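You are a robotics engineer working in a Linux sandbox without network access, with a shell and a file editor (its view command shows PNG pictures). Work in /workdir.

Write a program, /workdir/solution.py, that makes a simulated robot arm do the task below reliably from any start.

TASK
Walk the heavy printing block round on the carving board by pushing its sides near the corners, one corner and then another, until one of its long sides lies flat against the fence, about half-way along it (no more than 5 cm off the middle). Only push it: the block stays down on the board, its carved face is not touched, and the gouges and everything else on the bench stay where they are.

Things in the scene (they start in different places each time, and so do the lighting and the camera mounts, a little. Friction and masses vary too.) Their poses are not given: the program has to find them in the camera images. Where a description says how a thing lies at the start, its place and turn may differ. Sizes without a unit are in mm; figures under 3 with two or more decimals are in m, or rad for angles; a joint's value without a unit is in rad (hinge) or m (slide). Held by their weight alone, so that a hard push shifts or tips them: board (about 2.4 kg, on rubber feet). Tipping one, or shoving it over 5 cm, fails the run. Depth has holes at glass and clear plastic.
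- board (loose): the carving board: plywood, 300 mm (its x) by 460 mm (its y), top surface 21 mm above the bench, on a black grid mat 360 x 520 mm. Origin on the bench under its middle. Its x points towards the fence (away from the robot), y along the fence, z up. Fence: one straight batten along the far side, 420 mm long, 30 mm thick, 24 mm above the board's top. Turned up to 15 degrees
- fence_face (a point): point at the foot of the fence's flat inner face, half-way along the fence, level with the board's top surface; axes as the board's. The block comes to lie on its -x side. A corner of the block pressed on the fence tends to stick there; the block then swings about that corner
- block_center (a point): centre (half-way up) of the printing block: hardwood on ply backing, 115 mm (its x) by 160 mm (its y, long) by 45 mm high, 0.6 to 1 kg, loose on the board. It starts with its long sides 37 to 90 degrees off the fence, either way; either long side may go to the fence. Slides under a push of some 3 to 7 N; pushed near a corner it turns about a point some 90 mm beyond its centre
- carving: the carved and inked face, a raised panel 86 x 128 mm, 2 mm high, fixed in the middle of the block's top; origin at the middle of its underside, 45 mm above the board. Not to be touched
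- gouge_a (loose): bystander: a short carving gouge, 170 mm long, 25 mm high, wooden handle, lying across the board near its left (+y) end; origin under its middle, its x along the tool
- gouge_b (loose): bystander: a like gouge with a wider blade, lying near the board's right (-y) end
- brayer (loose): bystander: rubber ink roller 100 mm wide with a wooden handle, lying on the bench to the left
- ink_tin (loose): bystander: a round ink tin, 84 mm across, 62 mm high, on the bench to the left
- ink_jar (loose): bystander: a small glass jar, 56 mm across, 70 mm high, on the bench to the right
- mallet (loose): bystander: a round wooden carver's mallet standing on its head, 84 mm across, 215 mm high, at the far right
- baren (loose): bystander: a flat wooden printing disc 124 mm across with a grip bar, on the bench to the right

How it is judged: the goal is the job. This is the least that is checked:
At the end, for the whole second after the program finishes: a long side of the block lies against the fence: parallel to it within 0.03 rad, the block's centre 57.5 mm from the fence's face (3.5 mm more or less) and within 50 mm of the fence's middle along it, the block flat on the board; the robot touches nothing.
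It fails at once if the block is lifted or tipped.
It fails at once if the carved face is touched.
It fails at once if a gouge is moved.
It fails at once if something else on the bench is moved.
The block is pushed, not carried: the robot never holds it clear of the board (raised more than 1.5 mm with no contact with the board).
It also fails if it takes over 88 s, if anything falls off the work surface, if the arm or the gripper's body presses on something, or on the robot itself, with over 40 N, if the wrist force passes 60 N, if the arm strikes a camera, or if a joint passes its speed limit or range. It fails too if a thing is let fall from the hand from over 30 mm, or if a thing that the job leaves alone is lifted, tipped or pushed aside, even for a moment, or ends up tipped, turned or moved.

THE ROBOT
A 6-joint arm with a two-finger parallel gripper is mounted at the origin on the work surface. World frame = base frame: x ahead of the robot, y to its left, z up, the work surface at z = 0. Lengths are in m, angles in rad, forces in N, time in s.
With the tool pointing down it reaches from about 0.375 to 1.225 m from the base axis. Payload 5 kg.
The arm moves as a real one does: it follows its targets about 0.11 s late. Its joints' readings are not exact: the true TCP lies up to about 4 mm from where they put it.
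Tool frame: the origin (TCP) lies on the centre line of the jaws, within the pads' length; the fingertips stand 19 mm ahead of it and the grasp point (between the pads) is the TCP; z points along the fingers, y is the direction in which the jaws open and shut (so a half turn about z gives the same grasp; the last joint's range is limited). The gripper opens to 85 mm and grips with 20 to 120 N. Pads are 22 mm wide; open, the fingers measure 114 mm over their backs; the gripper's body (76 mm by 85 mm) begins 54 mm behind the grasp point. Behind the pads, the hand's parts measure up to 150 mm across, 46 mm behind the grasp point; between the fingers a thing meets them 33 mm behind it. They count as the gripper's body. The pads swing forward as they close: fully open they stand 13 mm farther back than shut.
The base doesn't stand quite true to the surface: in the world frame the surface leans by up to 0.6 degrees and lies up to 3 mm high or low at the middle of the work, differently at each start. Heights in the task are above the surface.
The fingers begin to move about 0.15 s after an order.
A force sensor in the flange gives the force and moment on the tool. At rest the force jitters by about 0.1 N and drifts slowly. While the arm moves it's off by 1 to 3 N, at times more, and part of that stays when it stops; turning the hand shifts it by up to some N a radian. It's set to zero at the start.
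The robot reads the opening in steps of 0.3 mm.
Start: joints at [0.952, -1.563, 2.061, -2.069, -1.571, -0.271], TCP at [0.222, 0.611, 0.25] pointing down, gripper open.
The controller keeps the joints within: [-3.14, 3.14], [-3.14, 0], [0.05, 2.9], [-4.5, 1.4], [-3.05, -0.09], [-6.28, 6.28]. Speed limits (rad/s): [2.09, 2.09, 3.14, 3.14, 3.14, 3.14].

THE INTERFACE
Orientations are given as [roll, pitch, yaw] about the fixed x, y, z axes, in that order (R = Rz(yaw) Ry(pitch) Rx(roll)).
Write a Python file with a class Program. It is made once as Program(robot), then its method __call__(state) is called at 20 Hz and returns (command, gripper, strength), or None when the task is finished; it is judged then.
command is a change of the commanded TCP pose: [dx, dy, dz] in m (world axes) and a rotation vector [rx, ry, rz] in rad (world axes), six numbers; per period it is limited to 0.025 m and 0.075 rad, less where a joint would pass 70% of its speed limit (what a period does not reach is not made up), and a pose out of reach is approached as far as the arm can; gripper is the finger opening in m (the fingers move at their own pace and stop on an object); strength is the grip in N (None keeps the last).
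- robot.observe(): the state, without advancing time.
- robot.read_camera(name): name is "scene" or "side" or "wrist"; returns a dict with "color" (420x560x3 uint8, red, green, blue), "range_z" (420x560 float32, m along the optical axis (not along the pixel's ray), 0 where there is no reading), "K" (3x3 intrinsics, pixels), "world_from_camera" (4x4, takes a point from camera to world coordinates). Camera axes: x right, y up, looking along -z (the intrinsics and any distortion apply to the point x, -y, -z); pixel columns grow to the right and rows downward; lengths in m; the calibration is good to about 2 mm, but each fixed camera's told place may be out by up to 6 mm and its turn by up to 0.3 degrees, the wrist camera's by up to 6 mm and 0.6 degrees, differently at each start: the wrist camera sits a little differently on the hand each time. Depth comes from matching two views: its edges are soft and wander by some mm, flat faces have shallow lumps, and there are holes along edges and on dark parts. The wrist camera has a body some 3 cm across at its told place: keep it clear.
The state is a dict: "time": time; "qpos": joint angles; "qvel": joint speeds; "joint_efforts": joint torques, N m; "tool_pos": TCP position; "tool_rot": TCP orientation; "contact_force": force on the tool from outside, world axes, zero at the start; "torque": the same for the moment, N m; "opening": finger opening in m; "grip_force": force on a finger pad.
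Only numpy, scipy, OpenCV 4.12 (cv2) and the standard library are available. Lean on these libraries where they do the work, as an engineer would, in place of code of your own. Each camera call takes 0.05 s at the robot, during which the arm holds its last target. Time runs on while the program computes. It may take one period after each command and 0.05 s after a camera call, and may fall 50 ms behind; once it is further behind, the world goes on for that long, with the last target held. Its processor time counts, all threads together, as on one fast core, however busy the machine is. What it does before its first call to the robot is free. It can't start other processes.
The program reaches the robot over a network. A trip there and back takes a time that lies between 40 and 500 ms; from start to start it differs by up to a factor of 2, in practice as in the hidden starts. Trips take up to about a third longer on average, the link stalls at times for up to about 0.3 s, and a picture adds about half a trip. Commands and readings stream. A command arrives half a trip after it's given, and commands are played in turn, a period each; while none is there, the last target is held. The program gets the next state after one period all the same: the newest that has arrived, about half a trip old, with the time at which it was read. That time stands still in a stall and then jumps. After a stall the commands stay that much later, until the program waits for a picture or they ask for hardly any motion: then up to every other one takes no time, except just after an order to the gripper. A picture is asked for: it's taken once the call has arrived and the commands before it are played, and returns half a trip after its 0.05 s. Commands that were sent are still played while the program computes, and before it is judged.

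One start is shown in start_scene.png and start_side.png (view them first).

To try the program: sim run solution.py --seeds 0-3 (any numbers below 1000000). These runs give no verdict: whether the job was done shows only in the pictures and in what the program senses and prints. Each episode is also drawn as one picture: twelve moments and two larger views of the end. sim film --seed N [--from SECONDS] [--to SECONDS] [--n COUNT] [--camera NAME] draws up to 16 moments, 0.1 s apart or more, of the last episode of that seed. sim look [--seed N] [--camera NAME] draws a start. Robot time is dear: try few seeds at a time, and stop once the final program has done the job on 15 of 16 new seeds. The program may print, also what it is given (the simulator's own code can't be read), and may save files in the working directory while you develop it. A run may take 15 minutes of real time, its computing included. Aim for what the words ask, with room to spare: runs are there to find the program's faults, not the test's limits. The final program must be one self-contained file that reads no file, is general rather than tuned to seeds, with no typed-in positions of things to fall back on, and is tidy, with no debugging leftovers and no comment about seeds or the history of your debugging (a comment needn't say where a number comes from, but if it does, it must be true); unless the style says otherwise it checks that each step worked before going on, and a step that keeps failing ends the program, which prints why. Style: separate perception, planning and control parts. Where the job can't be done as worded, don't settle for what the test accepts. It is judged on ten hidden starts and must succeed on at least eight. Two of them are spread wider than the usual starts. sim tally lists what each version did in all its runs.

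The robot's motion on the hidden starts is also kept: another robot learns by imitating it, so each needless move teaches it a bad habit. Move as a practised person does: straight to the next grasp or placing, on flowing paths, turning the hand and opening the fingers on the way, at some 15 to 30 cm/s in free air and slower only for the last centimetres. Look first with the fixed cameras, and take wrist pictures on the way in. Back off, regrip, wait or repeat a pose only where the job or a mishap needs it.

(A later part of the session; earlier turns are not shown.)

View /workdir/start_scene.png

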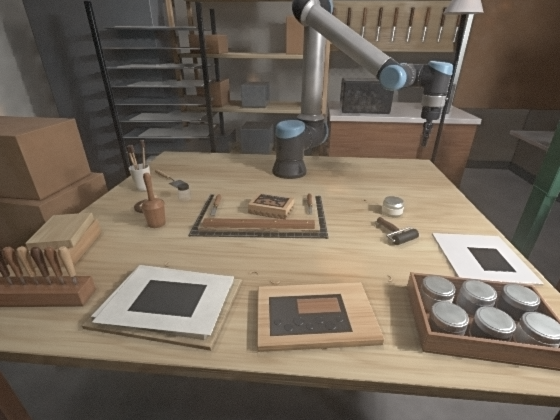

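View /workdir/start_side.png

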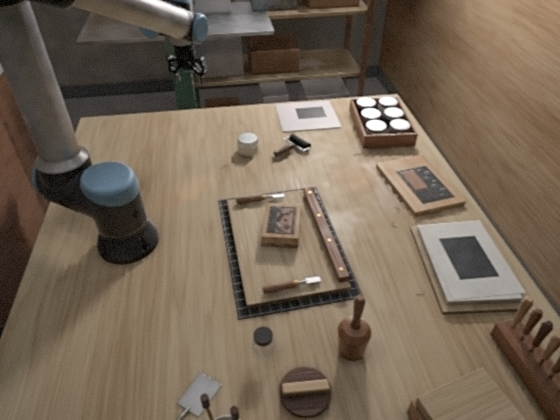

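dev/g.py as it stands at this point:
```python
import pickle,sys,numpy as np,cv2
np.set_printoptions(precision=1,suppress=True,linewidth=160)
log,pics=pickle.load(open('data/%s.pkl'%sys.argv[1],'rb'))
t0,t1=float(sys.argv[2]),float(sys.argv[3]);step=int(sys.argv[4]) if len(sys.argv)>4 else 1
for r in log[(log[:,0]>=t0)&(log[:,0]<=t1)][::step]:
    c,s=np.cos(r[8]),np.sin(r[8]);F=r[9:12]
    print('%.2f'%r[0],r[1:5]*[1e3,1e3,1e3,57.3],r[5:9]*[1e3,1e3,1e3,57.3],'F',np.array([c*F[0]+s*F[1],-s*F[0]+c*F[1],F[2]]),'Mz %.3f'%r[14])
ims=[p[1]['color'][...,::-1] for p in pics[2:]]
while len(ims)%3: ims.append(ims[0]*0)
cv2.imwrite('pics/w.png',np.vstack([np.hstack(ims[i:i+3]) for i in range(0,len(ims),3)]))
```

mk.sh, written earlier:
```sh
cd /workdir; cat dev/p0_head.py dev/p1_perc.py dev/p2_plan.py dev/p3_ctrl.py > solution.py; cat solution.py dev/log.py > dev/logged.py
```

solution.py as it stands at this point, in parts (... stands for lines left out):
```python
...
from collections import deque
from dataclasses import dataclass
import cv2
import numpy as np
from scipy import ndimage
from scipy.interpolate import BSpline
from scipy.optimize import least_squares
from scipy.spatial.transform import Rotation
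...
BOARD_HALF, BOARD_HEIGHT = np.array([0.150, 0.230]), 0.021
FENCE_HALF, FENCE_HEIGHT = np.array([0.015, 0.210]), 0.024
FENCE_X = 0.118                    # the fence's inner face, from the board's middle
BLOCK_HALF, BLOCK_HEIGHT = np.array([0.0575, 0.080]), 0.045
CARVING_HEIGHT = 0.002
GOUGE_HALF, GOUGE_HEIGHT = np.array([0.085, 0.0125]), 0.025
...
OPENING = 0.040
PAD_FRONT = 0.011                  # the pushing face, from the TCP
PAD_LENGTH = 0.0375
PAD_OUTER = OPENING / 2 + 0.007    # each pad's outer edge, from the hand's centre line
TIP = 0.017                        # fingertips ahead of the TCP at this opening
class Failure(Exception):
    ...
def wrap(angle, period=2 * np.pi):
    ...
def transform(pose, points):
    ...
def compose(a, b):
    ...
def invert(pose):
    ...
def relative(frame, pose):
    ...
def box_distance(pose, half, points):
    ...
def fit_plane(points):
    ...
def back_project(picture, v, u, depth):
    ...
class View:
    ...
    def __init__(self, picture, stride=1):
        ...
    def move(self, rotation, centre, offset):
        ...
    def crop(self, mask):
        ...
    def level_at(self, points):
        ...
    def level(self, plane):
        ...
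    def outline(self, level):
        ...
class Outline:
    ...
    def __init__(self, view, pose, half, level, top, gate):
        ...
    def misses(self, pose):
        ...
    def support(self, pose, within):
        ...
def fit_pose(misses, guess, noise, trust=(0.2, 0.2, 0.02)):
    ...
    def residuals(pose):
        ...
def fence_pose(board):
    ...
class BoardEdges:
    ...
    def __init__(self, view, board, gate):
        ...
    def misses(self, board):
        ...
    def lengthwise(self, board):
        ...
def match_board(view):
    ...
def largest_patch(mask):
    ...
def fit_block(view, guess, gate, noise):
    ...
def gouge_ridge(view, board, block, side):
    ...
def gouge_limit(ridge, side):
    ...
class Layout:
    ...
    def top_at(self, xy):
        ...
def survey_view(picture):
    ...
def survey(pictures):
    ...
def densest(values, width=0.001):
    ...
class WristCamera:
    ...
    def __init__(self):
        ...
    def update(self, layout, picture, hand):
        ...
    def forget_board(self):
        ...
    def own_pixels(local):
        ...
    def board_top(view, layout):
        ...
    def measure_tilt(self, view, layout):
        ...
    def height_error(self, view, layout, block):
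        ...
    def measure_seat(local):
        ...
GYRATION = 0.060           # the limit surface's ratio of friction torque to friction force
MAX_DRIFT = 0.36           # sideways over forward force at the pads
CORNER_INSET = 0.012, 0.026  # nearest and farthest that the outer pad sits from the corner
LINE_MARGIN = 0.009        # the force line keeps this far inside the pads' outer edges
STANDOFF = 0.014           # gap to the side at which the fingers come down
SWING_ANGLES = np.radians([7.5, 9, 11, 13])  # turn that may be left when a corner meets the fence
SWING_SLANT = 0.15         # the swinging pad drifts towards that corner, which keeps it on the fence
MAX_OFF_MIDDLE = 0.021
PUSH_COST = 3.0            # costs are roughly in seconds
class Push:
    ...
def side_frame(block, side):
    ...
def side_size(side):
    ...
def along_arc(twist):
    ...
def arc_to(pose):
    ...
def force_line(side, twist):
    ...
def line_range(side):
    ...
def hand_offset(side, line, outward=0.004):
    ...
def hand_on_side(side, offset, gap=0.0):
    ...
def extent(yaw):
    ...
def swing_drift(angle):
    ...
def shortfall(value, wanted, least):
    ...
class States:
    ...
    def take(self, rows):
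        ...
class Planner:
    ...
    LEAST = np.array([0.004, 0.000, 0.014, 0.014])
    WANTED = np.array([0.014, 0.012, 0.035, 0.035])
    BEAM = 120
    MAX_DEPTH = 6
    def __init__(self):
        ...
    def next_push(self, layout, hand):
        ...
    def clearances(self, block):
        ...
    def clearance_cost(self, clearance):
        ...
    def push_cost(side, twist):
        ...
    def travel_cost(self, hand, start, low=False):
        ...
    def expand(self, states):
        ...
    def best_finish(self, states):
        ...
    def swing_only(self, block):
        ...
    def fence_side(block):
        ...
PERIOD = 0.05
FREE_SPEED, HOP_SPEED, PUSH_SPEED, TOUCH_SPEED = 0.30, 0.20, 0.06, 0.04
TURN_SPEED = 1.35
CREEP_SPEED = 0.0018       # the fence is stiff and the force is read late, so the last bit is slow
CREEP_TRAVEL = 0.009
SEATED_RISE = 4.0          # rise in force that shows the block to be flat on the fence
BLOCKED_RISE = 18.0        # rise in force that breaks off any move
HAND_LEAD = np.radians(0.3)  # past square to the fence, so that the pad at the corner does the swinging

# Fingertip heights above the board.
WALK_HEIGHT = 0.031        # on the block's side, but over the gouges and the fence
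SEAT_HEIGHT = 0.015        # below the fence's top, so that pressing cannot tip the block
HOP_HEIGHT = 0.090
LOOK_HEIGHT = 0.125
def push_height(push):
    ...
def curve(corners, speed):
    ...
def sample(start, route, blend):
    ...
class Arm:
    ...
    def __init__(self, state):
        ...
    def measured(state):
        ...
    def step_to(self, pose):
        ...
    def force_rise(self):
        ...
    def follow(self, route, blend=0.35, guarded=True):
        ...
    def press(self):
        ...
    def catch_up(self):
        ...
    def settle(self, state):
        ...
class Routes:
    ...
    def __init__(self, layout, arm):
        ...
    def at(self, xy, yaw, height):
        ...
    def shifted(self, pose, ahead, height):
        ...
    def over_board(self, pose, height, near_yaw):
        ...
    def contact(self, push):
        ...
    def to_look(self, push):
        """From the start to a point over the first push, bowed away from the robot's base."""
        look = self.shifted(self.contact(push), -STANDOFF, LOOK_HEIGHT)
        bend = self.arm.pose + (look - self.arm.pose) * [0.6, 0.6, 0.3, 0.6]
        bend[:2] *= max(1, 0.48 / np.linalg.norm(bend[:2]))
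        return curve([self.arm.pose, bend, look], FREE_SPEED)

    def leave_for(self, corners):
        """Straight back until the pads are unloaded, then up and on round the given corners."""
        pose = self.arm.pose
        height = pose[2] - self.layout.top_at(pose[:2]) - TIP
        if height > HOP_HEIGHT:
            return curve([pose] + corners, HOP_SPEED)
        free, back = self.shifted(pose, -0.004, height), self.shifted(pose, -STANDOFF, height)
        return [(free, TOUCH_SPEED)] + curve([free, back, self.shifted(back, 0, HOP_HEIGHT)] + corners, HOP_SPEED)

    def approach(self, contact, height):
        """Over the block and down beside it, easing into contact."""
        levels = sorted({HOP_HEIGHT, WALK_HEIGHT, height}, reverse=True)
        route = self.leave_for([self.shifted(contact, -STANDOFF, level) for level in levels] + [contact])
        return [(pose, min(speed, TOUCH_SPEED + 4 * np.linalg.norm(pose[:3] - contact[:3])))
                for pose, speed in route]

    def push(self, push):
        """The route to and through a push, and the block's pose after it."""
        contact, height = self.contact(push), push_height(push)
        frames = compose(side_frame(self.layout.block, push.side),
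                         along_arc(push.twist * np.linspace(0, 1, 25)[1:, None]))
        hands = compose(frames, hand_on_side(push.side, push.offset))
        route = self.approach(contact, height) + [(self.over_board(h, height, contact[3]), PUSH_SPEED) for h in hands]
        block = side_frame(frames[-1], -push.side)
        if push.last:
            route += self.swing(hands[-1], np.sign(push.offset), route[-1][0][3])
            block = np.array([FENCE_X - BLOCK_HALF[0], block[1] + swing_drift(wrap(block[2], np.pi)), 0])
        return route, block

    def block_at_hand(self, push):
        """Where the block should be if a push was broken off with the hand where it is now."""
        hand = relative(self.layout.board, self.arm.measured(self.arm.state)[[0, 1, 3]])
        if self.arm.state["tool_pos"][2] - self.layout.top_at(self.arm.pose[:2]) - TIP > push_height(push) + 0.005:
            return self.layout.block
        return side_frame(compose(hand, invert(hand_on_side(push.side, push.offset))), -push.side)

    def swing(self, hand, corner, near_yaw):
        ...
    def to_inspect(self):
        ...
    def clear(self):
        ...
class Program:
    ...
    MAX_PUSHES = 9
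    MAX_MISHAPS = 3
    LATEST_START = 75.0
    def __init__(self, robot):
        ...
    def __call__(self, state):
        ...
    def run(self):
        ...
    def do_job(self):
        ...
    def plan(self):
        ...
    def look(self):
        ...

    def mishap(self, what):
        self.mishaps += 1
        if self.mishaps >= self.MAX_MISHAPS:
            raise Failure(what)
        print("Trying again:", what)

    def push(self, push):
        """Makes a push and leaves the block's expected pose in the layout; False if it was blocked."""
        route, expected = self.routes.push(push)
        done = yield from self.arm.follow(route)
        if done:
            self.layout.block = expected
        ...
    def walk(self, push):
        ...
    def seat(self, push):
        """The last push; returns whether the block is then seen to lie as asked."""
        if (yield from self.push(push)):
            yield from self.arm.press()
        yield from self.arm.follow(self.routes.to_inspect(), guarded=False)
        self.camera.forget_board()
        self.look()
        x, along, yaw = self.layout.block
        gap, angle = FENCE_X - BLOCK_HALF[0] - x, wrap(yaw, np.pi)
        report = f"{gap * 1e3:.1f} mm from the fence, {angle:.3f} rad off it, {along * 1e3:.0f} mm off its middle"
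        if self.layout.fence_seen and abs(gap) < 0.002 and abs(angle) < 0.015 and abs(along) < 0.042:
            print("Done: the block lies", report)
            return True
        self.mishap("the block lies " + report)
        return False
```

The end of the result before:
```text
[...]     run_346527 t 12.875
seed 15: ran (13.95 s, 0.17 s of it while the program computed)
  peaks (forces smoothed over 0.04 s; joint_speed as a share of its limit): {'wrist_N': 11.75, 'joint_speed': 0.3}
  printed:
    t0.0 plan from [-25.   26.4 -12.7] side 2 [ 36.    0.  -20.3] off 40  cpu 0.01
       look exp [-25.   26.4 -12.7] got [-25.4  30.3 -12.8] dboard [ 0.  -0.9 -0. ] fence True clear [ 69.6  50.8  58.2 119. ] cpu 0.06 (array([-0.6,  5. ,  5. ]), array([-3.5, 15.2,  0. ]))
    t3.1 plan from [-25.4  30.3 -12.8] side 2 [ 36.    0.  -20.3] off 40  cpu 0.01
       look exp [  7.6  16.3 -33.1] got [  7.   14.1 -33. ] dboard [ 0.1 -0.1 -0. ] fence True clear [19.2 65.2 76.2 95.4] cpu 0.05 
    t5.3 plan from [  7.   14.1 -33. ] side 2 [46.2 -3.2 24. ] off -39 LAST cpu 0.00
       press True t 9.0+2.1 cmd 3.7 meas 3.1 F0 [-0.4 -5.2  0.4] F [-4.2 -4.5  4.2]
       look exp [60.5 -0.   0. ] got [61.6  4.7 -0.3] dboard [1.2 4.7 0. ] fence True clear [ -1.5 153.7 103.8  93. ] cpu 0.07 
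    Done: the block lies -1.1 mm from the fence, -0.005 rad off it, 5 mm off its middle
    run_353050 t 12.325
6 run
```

```bash
cd /workdir; python3 - <<'E'
def sub(s,a,b,new):
    i=s.index(a);j=s.index(b,i) if b else len(s);return s[:i]+new+s[j:]
s=open('dev/p3_ctrl.py').read()
s=sub(s,"    def leave_for(self","    def push(self, push)",'''    def height_of(self, pose):
        return pose[2] - self.layout.top_at(pose[:2]) - TIP

    def leave_for(self, corners):
        """Straight back until the pads are unloaded, then up and on round the given corners."""
        pose, height = self.arm.pose, self.height_of(self.arm.pose)
        if height > HOP_HEIGHT:
            return curve([pose] + corners, HOP_SPEED)
        free, back = self.shifted(pose, -UNLOAD, height), self.shifted(pose, -STANDOFF, height)
        return [(free, TOUCH_SPEED)] + curve([free, back, self.shifted(back, 0, HOP_HEIGHT)] + corners, HOP_SPEED)

    def approach(self, contact, height):
        """Along the side if the hand is at that side already, else over the block; eases into contact."""
        hand = self.arm.pose
        ahead, across, turn = relative(contact[[0, 1, 3]], hand[[0, 1, 3]])
        levels = sorted({WALK_HEIGHT, height}, reverse=True)
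        if self.height_of(hand) < BLOCK_HEIGHT and abs(turn) < 0.2 and abs(ahead) < STANDOFF / 2:
            gap = min(UNLOAD + abs(across) / 4, STANDOFF)
            down = [self.shifted(contact, -gap, level) for level in levels]
            route = curve([hand, self.shifted(hand, -gap, WALK_HEIGHT), *down, contact], HOP_SPEED)
        else:
            route = self.leave_for([self.shifted(contact, -STANDOFF, level) for level in [HOP_HEIGHT] + levels]
                                   + [contact])
        return [(pose, min(speed, TOUCH_SPEED + 4 * np.linalg.norm(pose[:3] - contact[:3])))
                for pose, speed in route]

''')
s=sub(s,'        hand = relative(self.layout.board, self.arm.measured','        return side_frame(compose(hand','''        pose = self.arm.measured(self.arm.state)
        if self.height_of(pose) > push_height(push) + 0.005:
            return self.layout.block
        hand = relative(self.layout.board, pose[[0, 1, 3]])
''')
s=s.replace("HAND_LEAD =","UNLOAD = 0.005             # backing off this far frees the pads\nHAND_LEAD =")
s=s.replace("abs(gap) < 0.002 and","-0.003 < gap < 0.001 and")
open('dev/p3_ctrl.py','w').write(s)
E
sh dev/mk.sh; cat solution.py; sim run dev/logged.py --seeds 14-15 | grep -v drawn; python3 dev/g.py run_353050 5.3 7.6 2;python3 dev/g.py run_346527 6.4 8 2
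```

```text
"""Walk a printing block round on its board until a long side lies against the fence.

Perception finds the board, the block and the gouges in depth pictures.  Planning
searches for a short run of curved pushes, each made near a corner of the block with a
second finger steadying the same side.  Control streams flowing hand paths and seats
the block on the fence by force.  Lengths are in m, angles in rad, forces in N; a
planar pose is (x, y, yaw).
"""
from collections import deque
from dataclasses import dataclass

import cv2
import numpy as np
from scipy import ndimage
from scipy.interpolate import BSpline
from scipy.optimize import least_squares
from scipy.spatial.transform import Rotation

cv2.setNumThreads(1)

# The things, as half sizes and heights.
BOARD_HALF, BOARD_HEIGHT = np.array([0.150, 0.230]), 0.021
FENCE_HALF, FENCE_HEIGHT = np.array([0.015, 0.210]), 0.024
FENCE_X = 0.118                    # the fence's inner face, from the board's middle
BLOCK_HALF, BLOCK_HEIGHT = np.array([0.0575, 0.080]), 0.045
CARVING_HEIGHT = 0.002
GOUGE_HALF, GOUGE_HEIGHT = np.array([0.085, 0.0125]), 0.025

# The hand pushes along its x axis, with the narrow sides of both pads.
OPENING = 0.040
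PAD_FRONT = 0.011                  # the pushing face, from the TCP
PAD_LENGTH = 0.0375
PAD_OUTER = OPENING / 2 + 0.007    # each pad's outer edge, from the hand's centre line
TIP = 0.017                        # fingertips ahead of the TCP at this opening


class Failure(Exception):
    """A step could not be done; the message says why."""


def wrap(angle, period=2 * np.pi):
    return (angle + period / 2) % period - period / 2


def transform(pose, points):
    """Points given in the frame `pose`, expressed in that frame's parent."""
    pose, points = np.asarray(pose), np.asarray(points)
    c, s = np.cos(pose[..., 2]), np.sin(pose[..., 2])
    x, y = points[..., 0], points[..., 1]
    return np.stack([pose[..., 0] + c * x - s * y, pose[..., 1] + s * x + c * y], -1)


def compose(a, b):
    a, b = np.asarray(a), np.asarray(b)
    return np.concatenate([transform(a, b), (a[..., 2] + b[..., 2])[..., None]], -1)


def invert(pose):
    pose = np.asarray(pose)
    return compose(pose * [0, 0, -1], pose * [-1, -1, 0])


def relative(frame, pose):
    return compose(invert(frame), pose)


# ------------------------------------------------------------------ perception

def box_distance(pose, half, points):
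    """Signed distance in plan from points to a rectangle, negative inside."""
    d = np.abs(transform(invert(pose), points)) - half
    return np.linalg.norm(np.maximum(d, 0), axis=-1) + np.minimum(d.max(-1), 0)


def fit_plane(points):
    """Coefficients of z = a x + b y + c through most of the points."""
    points = points[::max(1, len(points) // 3000)]
    if len(points) < 200:
        raise Failure("a flat surface was not where the camera should see one")
    rows = np.c_[points[:, :2], np.ones(len(points))]
    plane = np.array([0, 0, np.median(points[:, 2])])
    for _ in range(5):
        miss = np.abs(points[:, 2] - rows @ plane)
        near = miss <= 3 * np.median(miss)
        plane = np.linalg.lstsq(rows[near], points[near, 2], rcond=None)[0]
    return plane


def back_project(picture, v, u, depth):
    """World points for pixels (row v, column u) at the given depths."""
    K, pose = picture["K"], picture["world_from_camera"]
    rays = np.stack([(u - K[0, 2]) / K[0, 0], (K[1, 2] - v) / K[1, 1], -np.ones(u.shape)], -1)
    return (rays * depth[..., None]) @ pose[:3, :3].T + pose[:3, 3]


class View:
    """A depth picture as world points, with heights above a reference plane."""

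    def __init__(self, picture, stride=1):
        depth = picture["range_z"][::stride, ::stride]
        gap, nearest = ndimage.distance_transform_edt(depth <= 0, return_indices=True)
        v, u = np.indices(depth.shape) * stride
        self.eye = picture["world_from_camera"][:3, 3].copy()
        self.points = back_project(picture, v, u, depth[tuple(nearest)])
        self.valid = gap <= 3
        self.height = self.eye_height = self.plane = None

    def move(self, rotation, centre, offset):
        self.points = (self.points - centre) @ rotation.T + centre + offset
        self.eye = (self.eye - centre) @ rotation.T + centre + offset

    def crop(self, mask):
        window = ndimage.find_objects(mask.astype(int))[0]
        self.points, self.valid = self.points[window], (self.valid & mask)[window]

    def level_at(self, points):
        return points[..., :2] @ self.plane[:2] + self.plane[2]

    def level(self, plane):
        self.plane = plane
        self.height = self.points[..., 2] - self.level_at(self.points)
        self.eye_height = self.eye[2] - self.level_at(self.eye)

    def outline(self, level):
        """Slopes (plan offset per unit drop) of the rays along which the height crosses `level`."""
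        slopes = []
        for a, b in ((np.s_[:-1], np.s_[1:]), (np.s_[:, :-1], np.s_[:, 1:])):
            above = self.height > level
            edge = (above[a] != above[b]) & self.valid[a] & self.valid[b]
            ha, hb = self.height[a][edge], self.height[b][edge]
            pa, pb = self.points[a][edge], self.points[b][edge]
            crossing = pa + (pb - pa) * ((level - ha) / (hb - ha))[:, None]
            slopes.append((crossing[:, :2] - self.eye[:2]) / (self.eye_height - level))
        return np.vstack(slopes)


class Outline:
    """The rays of a view that graze an upright box between two heights."""

    def __init__(self, view, pose, half, level, top, gate):
        self.half = half
        drops = view.eye_height - np.linspace(level, top, 3)
        self.rays = view.eye[:2] + view.outline(level) * drops[:, None, None]
        self.rays = self.rays[:, np.abs(self.misses(pose)) < gate]

    def misses(self, pose):
        return box_distance(pose, self.half, self.rays).min(0)

    def support(self, pose, within):
        return int(np.sum(np.abs(self.misses(pose)) < within))


def fit_pose(misses, guess, noise, trust=(0.2, 0.2, 0.02)):
    """The planar pose that best explains an outline; what is unseen stays as guessed."""
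    def residuals(pose):
        miss = misses(pose) / noise
        return np.r_[np.sign(miss) * np.sqrt(np.log1p(miss ** 2)), (pose - guess) * trust / noise]

    return least_squares(residuals, guess, x_scale=[0.01, 0.01, 0.1], ftol=1e-4, max_nfev=25).x


def fence_pose(board):
    return compose(board, [FENCE_X + FENCE_HALF[0], 0, 0])


class BoardEdges:
    """The outlines of the board's rim and of its fence in a view levelled on the board's top."""

    def __init__(self, view, board, gate):
        self.rim = Outline(view, board, BOARD_HALF, -BOARD_HEIGHT / 2, 0, gate)
        self.fence = Outline(view, fence_pose(board), FENCE_HALF, FENCE_HEIGHT / 2, FENCE_HEIGHT, gate)
        self.rim.rays = self.rim.rays[:, transform(invert(board), self.rim.rays[-1])[:, 0] < FENCE_X - 0.01]

    def misses(self, board):
        return np.r_[self.rim.misses(board), self.fence.misses(fence_pose(board))]

    def lengthwise(self, board):
        """How many rays confirm edges that run along the fence, and so tell where it is."""
        rays = np.vstack([self.rim.rays[-1], self.fence.rays[-1]])
        return np.sum((np.abs(transform(invert(board), rays)[:, 1]) < 0.2) & (np.abs(self.misses(board)) < 0.002))


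def match_board(view):
    """The board's rough pose, by matching its relief against a height map of the bench."""
    cell, corner, shape = 0.006, np.array([0.10, -0.70]), (160, 234)
    top = BOARD_HEIGHT + FENCE_HEIGHT
    seen = view.valid & (view.height < 0.09)
    index = ((view.points[seen, :2] - corner) / cell).astype(int)
    inside = np.all((index >= 0) & (index < shape), 1)
    flat = np.ravel_multi_index(index[inside].T, shape)
    count = np.bincount(flat, minlength=np.prod(shape)).reshape(shape)
    total = np.bincount(flat, view.height[seen][inside].clip(0, top), np.prod(shape)).reshape(shape)
    nearest = ndimage.distance_transform_edt(count == 0, return_distances=False, return_indices=True)
    relief = (total / np.maximum(count, 1))[tuple(nearest)].astype(np.float32)

    grid = np.stack(np.mgrid[-40:41, -50:51], -1) * cell
    best = (-1, None)
    for yaw in np.radians(np.arange(-32, 33, 4)):
        pose = np.array([0, 0, yaw])
        model = (BOARD_HEIGHT * (box_distance(pose, BOARD_HALF, grid) < 0)
                 + FENCE_HEIGHT * (box_distance(fence_pose(pose), FENCE_HALF, grid) < 0))
        scores = cv2.matchTemplate(relief, model.astype(np.float32), cv2.TM_CCOEFF_NORMED)
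        _, score, _, (j, i) = cv2.minMaxLoc(scores)
        if score > best[0]:
            best = (score, np.r_[corner + (np.array([i, j]) + [40.5, 50.5]) * cell, yaw])
    if best[0] < 0.6:
        raise Failure("the board was not found")
    return best[1]


def largest_patch(mask):
    labels, count = ndimage.label(mask, np.ones((3, 3)))
    if count == 0:
        return mask
    return labels == 1 + np.argmax(np.bincount(labels.ravel())[1:])


def fit_block(view, guess, gate, noise):
    """The block's pose near `guess`, in a view levelled on the board's top."""
    for width in (gate, 4 * noise):
        outline = Outline(view, guess, BLOCK_HALF, 0.034, BLOCK_HEIGHT, width)
        guess = fit_pose(outline.misses, guess, max(noise, width / 6))
    if outline.support(guess, 2 * noise) < 50:
        raise Failure("the block's outline was not found")
    return guess


def gouge_ridge(view, board, block, side):
    """Points, in the board's frame, of the ridge that a gouge makes near one end."""
    points = view.points[view.valid & (view.height > 0.009) & (view.height < GOUGE_HEIGHT + 0.008)]
    x, y = transform(invert(board), points).T
    keep = ((y * side > 0.12) & (y * side < BOARD_HALF[1]) & (x > -BOARD_HALF[0]) & (x < FENCE_X - 0.03))
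    for rise in np.linspace(0, BLOCK_HEIGHT, 4):       # drop the block and the smear behind it
        along = (rise - (points[:, 2] - view.level_at(points))) / view.eye_height
        keep &= box_distance(block, BLOCK_HALF, points[:, :2] + (view.eye[:2] - points[:, :2]) * along[:, None]) > 0.010
    return np.c_[x, y][keep]


def gouge_limit(ridge, side):
    """The line (outward normal's angle, offset) that runs along a gouge's inner flank."""
    if len(ridge) < 20:
        raise Failure("a gouge was not found on the board")
    x, y = ridge.T
    line = least_squares(lambda p: np.r_[y - p[0] - p[1] * x, 0.05 * p[1]], [np.median(y), 0],
                         loss="cauchy", f_scale=0.008).x
    tilt = np.arctan(line[1])
    return tilt + side * np.pi / 2, side * line[0] * np.cos(tilt) - GOUGE_HALF[1]


@dataclass
class Layout:
    board: np.ndarray      # in the world
    block: np.ndarray      # on the board
    gouges: list           # limits on the board, see gouge_limit
    plane: np.ndarray      # the board's top in the world
    fence_seen: bool = False   # whether the wrist camera has fixed the fence's place

    def top_at(self, xy):
        return xy @ self.plane[:2] + self.plane[2]


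def survey_view(picture):
    """Board, block, gouge ridges and the board's top, as one fixed camera sees them."""
    view = View(picture)
    x, y, z = np.moveaxis(view.points, -1, 0)
    bench = view.valid & (np.abs(z) < 0.02) & (np.abs(x - 0.55) < 0.4) & (np.abs(y) < 0.6)
    view.level(fit_plane(view.points[bench]))
    board = match_board(view)
    view.crop(np.linalg.norm(view.points[..., :2] - board[:2], axis=-1) < 0.32)
    view.level(view.plane + [0, 0, BOARD_HEIGHT])
    for gate in (0.025, 0.010):
        board = fit_pose(BoardEdges(view, board, gate).misses, board, gate / 4)

    on_board = view.valid & (box_distance(board, BOARD_HALF, view.points) < 0.02)
    top = view.points[largest_patch(on_board & (np.abs(view.height - BLOCK_HEIGHT) < 0.008)), :2]
    if len(top) < 200:
        raise Failure("the block was not found on the board")
    centre, size, angle = cv2.minAreaRect(top.astype(np.float32))
    block = np.r_[centre, np.radians(angle) + (np.pi / 2 if size[0] > size[1] else 0)]
    block = fit_block(view, block, 0.025, 0.002)
    ridges = [gouge_ridge(view, board, block, side) for side in (1, -1)]
    return board, relative(board, block), ridges, view.plane


def survey(pictures):
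    """The layout, averaged over the fixed cameras that could make it out."""
    results, trouble = [], None
    for picture in pictures:
        try:
            results.append(survey_view(picture))
        except Failure as failure:
            trouble = failure
    if not results:
        raise trouble
    boards, blocks, ridges, planes = zip(*results)
    blocks = np.array(blocks)
    blocks[:, 2] = blocks[0, 2] + wrap(blocks[:, 2] - blocks[0, 2], np.pi)
    agree = (np.linalg.norm(blocks[:, :2] - blocks[0, :2], axis=1) < 0.015) & (np.abs(blocks[:, 2] - blocks[0, 2]) < 0.15)
    gouges = [gouge_limit(np.vstack(ridge), side) for ridge, side in zip(zip(*ridges), (1, -1))]
    return Layout(np.mean(np.array(boards)[agree], 0), blocks[agree].mean(0), gouges, np.mean(planes, 0))


def densest(values, width=0.001):
    """The value round which most of the values crowd."""
    if len(values) < 50:
        raise Failure("the wrist camera does not see the fingers")
    values = np.sort(values)
    ends = np.searchsorted(values, values + width)
    first = np.argmax(ends - np.arange(len(values)))
    return values[first:ends[first]].mean()


class WristCamera:
    """Keeps the layout up to date from wrist pictures.

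    The camera's seat on the hand is found in the first picture: its shift from the
    pads, its tilt from the board's top.
    """

    def __init__(self):
        self.shift = self.tilt = None
        self.edges = []

    def update(self, layout, picture, hand):
        """`hand` is (x, y, z, yaw) of the downward tool when the picture was taken."""
        first = self.shift is None
        axes = Rotation.from_euler("xyz", [np.pi, 0, hand[3]]).as_matrix()
        if first:
            depth = picture["range_z"]
            close = np.nonzero((depth > 0) & (depth < 0.18))
            self.shift = self.measure_seat((back_project(picture, *close, depth[close]) - hand[:3]) @ axes)
        view = View(picture, stride=2)
        view.move(np.eye(3), 0, axes @ self.shift)
        view.valid &= ~self.own_pixels((view.points - hand[:3]) @ axes)
        if first:
            self.tilt = axes.T @ self.measure_tilt(view, layout)
        view.move(Rotation.from_rotvec(axes @ self.tilt).as_matrix(), hand[:3], 0)

        expected = compose(layout.board, layout.block)
        view.level(layout.plane + [0, 0, self.height_error(view, layout, expected)])
        block = fit_block(view, expected, 0.025, 0.001)
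        if first:                                  # take out the fixed cameras' offset
            layout.board[:2] += block[:2] - expected[:2]
            layout.plane = view.plane

        view.valid &= ~ndimage.binary_dilation(view.height > 0.034, iterations=3)
< truncated lines 347-734 >
...ime"]
            steps -= 1 if fresh else 0.1
            yield from self.step_to(self.pose + fresh * CREEP_SPEED * PERIOD * ahead)
        return False

    def catch_up(self):
        """Holds the target for as long as the arm lags behind it."""
        for _ in range(3):
            yield from self.step_to(self.pose)

    def settle(self, state):
        """The hand's pose at rest, which replaces the target if the arm did not reach that."""
        pose = self.measured(state)
        pose[3] = self.pose[3] + wrap(pose[3] - self.pose[3])
        if np.linalg.norm((pose - self.pose) * [1, 1, 1, 0.2]) > 0.003:
            self.pose = pose
        return pose


class Routes:
    """Turns the planner's pushes into routes for the hand."""

    def __init__(self, layout, arm):
        self.layout, self.arm = layout, arm

    def at(self, xy, yaw, height):
        return np.r_[xy, self.layout.top_at(xy) + height + TIP, yaw]

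    def shifted(self, pose, ahead, height):
        return self.at(transform(pose[[0, 1, 3]], [ahead, 0]), pose[3], height)

    def over_board(self, pose, height, near_yaw):
        x, y, yaw = compose(self.layout.board, pose)
        return self.at(np.array([x, y]), near_yaw + wrap(yaw - near_yaw), height)

    def contact(self, push):
        """The hand as it first touches the block, turned the short way unless that winds the wrist up."""
        pose = compose(side_frame(self.layout.block, push.side), hand_on_side(push.side, push.offset))
        return self.over_board(pose, push_height(push), np.clip(self.arm.pose[3], -1.5, 1.5))

    def to_look(self, push):
        """From the start to a point over the first push, bowed away from the robot's base."""
        look = self.shifted(self.contact(push), -STANDOFF, LOOK_HEIGHT)
        bend = self.arm.pose + (look - self.arm.pose) * [0.6, 0.6, 0.3, 0.6]
        bend[:2] *= max(1, 0.48 / np.linalg.norm(bend[:2]))
        return curve([self.arm.pose, bend, look], FREE_SPEED)

    def height_of(self, pose):
        return pose[2] - self.layout.top_at(pose[:2]) - TIP

    def leave_for(self, corners):
        """Straight back until the pads are unloaded, then up and on round the given corners."""
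        pose, height = self.arm.pose, self.height_of(self.arm.pose)
        if height > HOP_HEIGHT:
            return curve([pose] + corners, HOP_SPEED)
        free, back = self.shifted(pose, -UNLOAD, height), self.shifted(pose, -STANDOFF, height)
        return [(free, TOUCH_SPEED)] + curve([free, back, self.shifted(back, 0, HOP_HEIGHT)] + corners, HOP_SPEED)

    def approach(self, contact, height):
        """Along the side if the hand is at that side already, else over the block; eases into contact."""
        hand = self.arm.pose
        ahead, across, turn = relative(contact[[0, 1, 3]], hand[[0, 1, 3]])
        levels = sorted({WALK_HEIGHT, height}, reverse=True)
        if self.height_of(hand) < BLOCK_HEIGHT and abs(turn) < 0.2 and abs(ahead) < STANDOFF / 2:
            gap = min(UNLOAD + abs(across) / 4, STANDOFF)
            down = [self.shifted(contact, -gap, level) for level in levels]
            route = curve([hand, self.shifted(hand, -gap, WALK_HEIGHT), *down, contact], HOP_SPEED)
        else:
            route = self.leave_for([self.shifted(contact, -STANDOFF, level) for level in [HOP_HEIGHT] + levels]
                                   + [contact])
        return [(pose, min(speed, TOUCH_SPEED + 4 * np.linalg.norm(pose[:3] - contact[:3])))
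                for pose, speed in route]

    def push(self, push):
        """The route to and through a push, and the block's pose after it."""
        contact, height = self.contact(push), push_height(push)
        frames = compose(side_frame(self.layout.block, push.side),
                         along_arc(push.twist * np.linspace(0, 1, 25)[1:, None]))
        hands = compose(frames, hand_on_side(push.side, push.offset))
        route = self.approach(contact, height) + [(self.over_board(h, height, contact[3]), PUSH_SPEED) for h in hands]
        block = side_frame(frames[-1], -push.side)
        if push.last:
            route += self.swing(hands[-1], np.sign(push.offset), route[-1][0][3])
            block = np.array([FENCE_X - BLOCK_HALF[0], block[1] + swing_drift(wrap(block[2], np.pi)), 0])
        return route, block

    def block_at_hand(self, push):
        """Where the block should be if a push was broken off with the hand where it is now."""
        pose = self.arm.measured(self.arm.state)
        if self.height_of(pose) > push_height(push) + 0.005:
            return self.layout.block
        hand = relative(self.layout.board, pose[[0, 1, 3]])
        return side_frame(compose(hand, invert(hand_on_side(push.side, push.offset))), -push.side)

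    def swing(self, hand, corner, near_yaw):
        """Drives the pad by the trailing corner at the fence, slowing to just short of flat."""
        pad = np.array([PAD_FRONT, corner * PAD_OUTER, 0])
        x, y, yaw = compose(hand, pad)
        end = FENCE_X - 2 * BLOCK_HALF[0] - (0.001 if self.layout.fence_seen else 0.005)
        travel = max(end - x, 0)
        route = []
        for share in np.linspace(0, 1, 41)[1:]:
            turn = np.interp(share, [0, 0.8], [wrap(yaw), -corner * HAND_LEAD])
            pose = compose([x + share * travel, y - corner * SWING_SLANT * share * travel, turn], invert(pad))
            speed = min(PUSH_SPEED, 3 * CREEP_SPEED + 5 * (1 - share) * travel)
            route.append((self.over_board(pose, SEAT_HEIGHT, near_yaw), speed))
        return route

    def to_inspect(self):
        """Off the block and up to where the wrist camera sees both it and the fence."""
        return self.leave_for([self.shifted(self.arm.pose, 0.055, LOOK_HEIGHT)])

    def clear(self):
        """Off the block and straight up."""
        return self.leave_for([self.arm.pose + [0, 0, rise, 0] for rise in (0.08, 0.09)])


class Program:
    """Look, push, check and plan again, until the block lies against the fence."""

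    MAX_PUSHES = 9
    MAX_MISHAPS = 3
    LATEST_START = 75.0

    def __init__(self, robot):
        self.robot = robot
        self.planner = Planner()
        self.camera = WristCamera()
        self.arm = self.layout = self.routes = self.steps = None
        self.mishaps = 0

    def __call__(self, state):
        try:
            if self.steps is None:
                self.arm = Arm(state)
                self.steps = self.run()
                return next(self.steps)
            return self.steps.send(state)
        except StopIteration:
            return None

    def run(self):
        try:
            yield from self.do_job()
        except Failure as failure:
            print("Stopped:", failure)
            if self.routes:
                yield from self.arm.follow(self.routes.clear(), guarded=False)

    def do_job(self):
        self.layout = survey([self.robot.read_camera(name) for name in ("side", "scene")])
        self.routes = Routes(self.layout, self.arm)
        if not (yield from self.arm.follow(self.routes.to_look(self.plan()), blend=0.6)):
            raise Failure("the hand met something on its way to the board")
        yield from self.arm.catch_up()             # the first picture also calibrates the camera
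        self.look()
        for _ in range(self.MAX_PUSHES):
            if self.arm.state["time"] > self.LATEST_START:
                raise Failure("time ran out")
            push = self.plan()
            if not push.last:
                yield from self.walk(push)
            elif (yield from self.seat(push)):
                return
        raise Failure("too many pushes without the block reaching the fence")

    def plan(self):
        return self.planner.next_push(self.layout, self.arm.pose[[0, 1, 3]])

    def look(self):
        picture = self.robot.read_camera("wrist")
        self.camera.update(self.layout, picture, self.arm.settle(self.robot.observe()))

    def mishap(self, what):
        self.mishaps += 1
        if self.mishaps >= self.MAX_MISHAPS:
            raise Failure(what)
        print("Trying again:", what)

    def push(self, push):
        """Makes a push and leaves the block's expected pose in the layout; False if it was blocked."""
        route, expected = self.routes.push(push)
        done = yield from self.arm.follow(route)
        if done:
            self.layout.block = expected
        else:
            self.layout.block = self.routes.block_at_hand(push)
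        return done

    def walk(self, push):
        """One push that moves the block on, checked with the wrist camera."""
        done = yield from self.push(push)
        expected = self.layout.block
        if not done:
            yield from self.arm.follow(self.routes.to_inspect(), guarded=False)
            self.camera.forget_board()
        self.look()
        error = self.layout.block - expected
        if not done:
            self.mishap("a push met too much resistance")
        elif np.linalg.norm(error[:2]) > 0.015 or abs(error[2]) > 0.15:
            self.mishap("the block did not follow the push")

    def seat(self, push):
        """The last push; returns whether the block is then seen to lie as asked."""
        if (yield from self.push(push)):
            yield from self.arm.press()
        yield from self.arm.follow(self.routes.to_inspect(), guarded=False)
        self.camera.forget_board()
        self.look()
        x, along, yaw = self.layout.block
        gap, angle = FENCE_X - BLOCK_HALF[0] - x, wrap(yaw, np.pi)
        report = f"{gap * 1e3:.1f} mm from the fence, {angle:.3f} rad off it, {along * 1e3:.0f} mm off its middle"
        if self.layout.fence_seen and -0.003 < gap < 0.001 and abs(angle) < 0.015 and abs(along) < 0.042:
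            print("Done: the block lies", report)
            return True
        self.mishap("the block lies " + report)
        return False
seed 14: ran (14.12 s, 0.63 s of it while the program computed)
  peaks (forces smoothed over 0.04 s; joint_speed as a share of its limit): {'wrist_N': 15.61, 'joint_speed': 0.34}
  printed:
    t0.0 plan from [ -3.2 -60.8  82. ] side 0 [ 36.   5. -25.] off 40  cpu 0.01
       look exp [ -3.2 -60.8  82. ] got [ -5.2 -60.   81.7] dboard [ 2.4  4.  -0.1] fence True clear [ 35.7  57.3 178.2  56.3] cpu 0.16 (array([ 3.1, -1.7,  1.9]), array([-10.1,  -5.6,  -0. ]))
    t4.3 plan from [ -5.2 -60.   81.7] side 0 [ 36.   5. -25.] off 40  cpu 0.01
       look exp [  2.9 -24.8  56.7] got [  4.9 -25.5  57. ] dboard [-0.4 -0.   0.1] fence True clear [ 14.7  56.5 119.1  67.8] cpu 0.12 
    t6.7 plan from [  4.9 -25.5  57. ] side 0 [ 55.1   2.1 -48. ] off 41 LAST cpu 0.00
       press True t 10.0+1.3 cmd 2.3 meas 1.6 F0 [-2.9  3.6  1.1] F [-6.8  4.8  5.1]
       look exp [60.5 -0.   0. ] got [61.2 -6.2  0.1] dboard [-1.5  0.  -0.5] fence True clear [ -0.8 153.6 106.7  97.7] cpu 0.07 
    Done: the block lies -0.7 mm from the fence, 0.001 rad off it, -6 mm off its middle
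    run_346527 t 12.5333
seed 15: ran (14.02 s, 0.48 s of it while the program computed)
  peaks (forces smoothed over 0.04 s; joint_speed as a share of its limit): {'wrist_N': 15.85, 'joint_speed': 0.3}
  printed:
    t0.0 plan from [-25.   26.4 -12.7] side 2 [ 36.    0.  -20.3] off 40  cpu 0.02
       look exp [-25.   26.4 -12.7] got [-25.3  30.3 -12.8] dboard [-0.2 -0.8 -0.1] fence True clear [ 69.5  50.9  58.2 119. ] cpu 0.09 (array([-0.6,  4.9,  5. ]), array([-3.4, 15. ,  0. ]))
    t3.3 plan from [-25.3  30.3 -12.8] side 2 [ 36.    0.  -20.3] off 40  cpu 0.01
       look exp [  7.7  16.3 -33.2] got [  7.  14. -33.] dboard [ 0.1 -0.1 -0. ] fence True clear [19.2 65.2 76.4 95.3] cpu 0.06 
    t5.6 plan from [  7.  14. -33.] side 2 [46.2 -3.1 24. ] off -39 LAST cpu 0.00
       press True t 8.7+2.4 cmd 4.1 meas 3.4 F0 [-0.4 -4.3  0.6] F [-6.8 -3.7  6.7]
       look exp [60.5 -0.   0. ] got [61.5  4.7 -0.2] dboard [1.4 4.7 0.1] fence True clear [ -1.3 153.7 103.9  93. ] cpu 0.18 
    Done: the block lies -1.0 mm from the fence, -0.003 rad off it, 5 mm off its middle
    run_353050 t 12.325
2 run
5.34 [539.1 141.8  68.1 -45.8] [524.1 146.3  68.1 -40.1] F [ 2.7 -3.5  2.4] Mz -0.153
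5.44 [540.7 141.2  68.1 -46.4] [529.9 144.8  68.1 -42.3] F [ 1.6 -4.1  3. ] Mz -0.162
5.54 [540.8 141.2  68.1 -46.4] [535.3 143.1  68.1 -44.3] F [ 2.1 -3.9  2.5] Mz -0.159
5.88 [539.  141.4  68.1 -46.4] [540.7 141.3  68.1 -46.4] F [ 1.4 -4.1  2.3] Mz -0.149
5.98 [530.  140.   68.1 -46.4] [540.8 141.3  68.1 -46.4] F [ 1.5 -4.1  2.3] Mz -0.141
6.08 [514.9 132.8  68.  -46.4] [540.4 141.3  68.1 -46.4] F [ 4.  -3.4  0.4] Mz -0.159
6.17 [500.  120.8  67.7 -46.4] [537.5 141.2  68.1 -46.4] F [ 5.1 -2.5  1. ] Mz -0.151
6.28 [487.8 109.1  66.6 -46.4] [526.1 137.8  68.1 -46.4] F [ 4.8 -1.5  1.3] Mz -0.144
6.38 [478.9 100.3  63.5 -46.4] [511.7 129.4  68.  -46.4] F [ 4.2 -4.1  0.3] Mz -0.147
6.47 [475.6  94.5  58.  -46.4] [499.9 120.   67.6 -46.4] F [ 5.7 -2.8 -1. ] Mz -0.137
6.57 [477.7  90.3  53.4 -46.3] [488.5 109.5  66.3 -46.4] F [ 2.8 -3.4  0.6] Mz -0.141
6.57 [481.2  86.1  51.8 -46.1] [488.5 109.5  66.3 -46.4] F [ 2.8 -3.4  0.6] Mz -0.141
6.57 [483.8  81.5  51.5 -45. ] [488.5 109.5  66.3 -46.4] F [ 2.8 -3.4  0.6] Mz -0.141
6.89 [485.8  76.   51.4 -43.2] [475.6  94.7  58.1 -46.4] F [ 4.2 -3.2  0.5] Mz -0.141
6.97 [487.9  70.4  51.4 -41.1] [475.8  94.   57.4 -46.4] F [ 3.1 -2.7  1.1] Mz -0.137
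7.08 [490.3  64.9  51.3 -39.1] [477.6  90.7  54.1 -46.3] F [ 3.6 -2.8  0.7] Mz -0.147
7.17 [492.8  59.5  51.3 -37. ] [480.1  87.3  52.4 -46.1] F [ 5.  -3.5 -0.7] Mz -0.153
7.28 [495.6  54.1  51.2 -35. ] [483.2  82.   51.6 -45. ] F [ 1.3 -4.   2.5] Mz -0.128
7.38 [498.5  48.9  51.2 -32.9] [485.3  77.2  51.5 -43.5] F [ 1.6 -3.1  3.8] Mz -0.117
7.48 [501.6  43.8  51.2 -30.8] [487.6  71.3  51.4 -41.4] F [ 1.1 -2.6  3.6] Mz -0.114
7.58 [504.9  38.8  51.1 -28.8] [490.   65.7  51.3 -39.3] F [ 0.9 -3.8  1.9] Mz -0.112
6.43 [460.5 -43.5  68.6  47.9] [459.2 -60.   68.9  54.3] F [-3.3 -0.6  4.6] Mz -0.015
6.53 [460.9 -41.   68.6  46.9] [459.6 -54.1  68.9  52. ] F [-2.2 -0.5  4. ] Mz -0.017
6.62 [461.  -40.6  68.6  46.8] [460.1 -48.8  68.9  49.9] F [-2.7 -0.5  3.6] Mz -0.031
7.03 [460.5 -41.2  68.5  46.8] [461.1 -40.8  68.8  46.8] F [-3.7  0.   3.4] Mz 0.007
7.12 [459.1 -43.2  66.1  46.9] [461.1 -40.8  68.8  46.8] F [-3.8 -0.2  3.2] Mz 0.018
7.23 [458.4 -44.3  60.4  47.1] [460.8 -41.   68.6  46.8] F [-0.1  0.3 -0.2] Mz 0.008
7.33 [459.6 -42.9  55.1  47. ] [460.1 -41.9  67.8  46.8] F [0.5 0.7 0.7] Mz -0.007
7.43 [461.4 -39.2  53.   46. ] [459.  -43.5  64.3  47. ] F [-0.5  0.4  0. ] Mz -0.007
7.53 [463.  -33.9  52.6  43.8] [458.9 -43.7  59.1  47. ] F [-0.5  0.7  0.5] Mz -0.000
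7.62 [464.4 -28.1  52.6  41.2] [459.9 -42.1  55.2  46.7] F [-0.5  1.4 -0.4] Mz -0.002
7.73 [466.2 -22.4  52.6  38.5] [461.7 -38.   53.2  45.4] F [-2.9  1.1  2.8] Mz 0.071
7.83 [468.1 -16.7  52.6  35.8] [462.8 -34.7  52.8  44.1] F [-3.4  0.3  3.6] Mz 0.015
7.92 [470.4 -11.2  52.6  33.1] [464.  -30.2  52.7  42. ] F [-3.1  0.5  3.8] Mz 0.035
```

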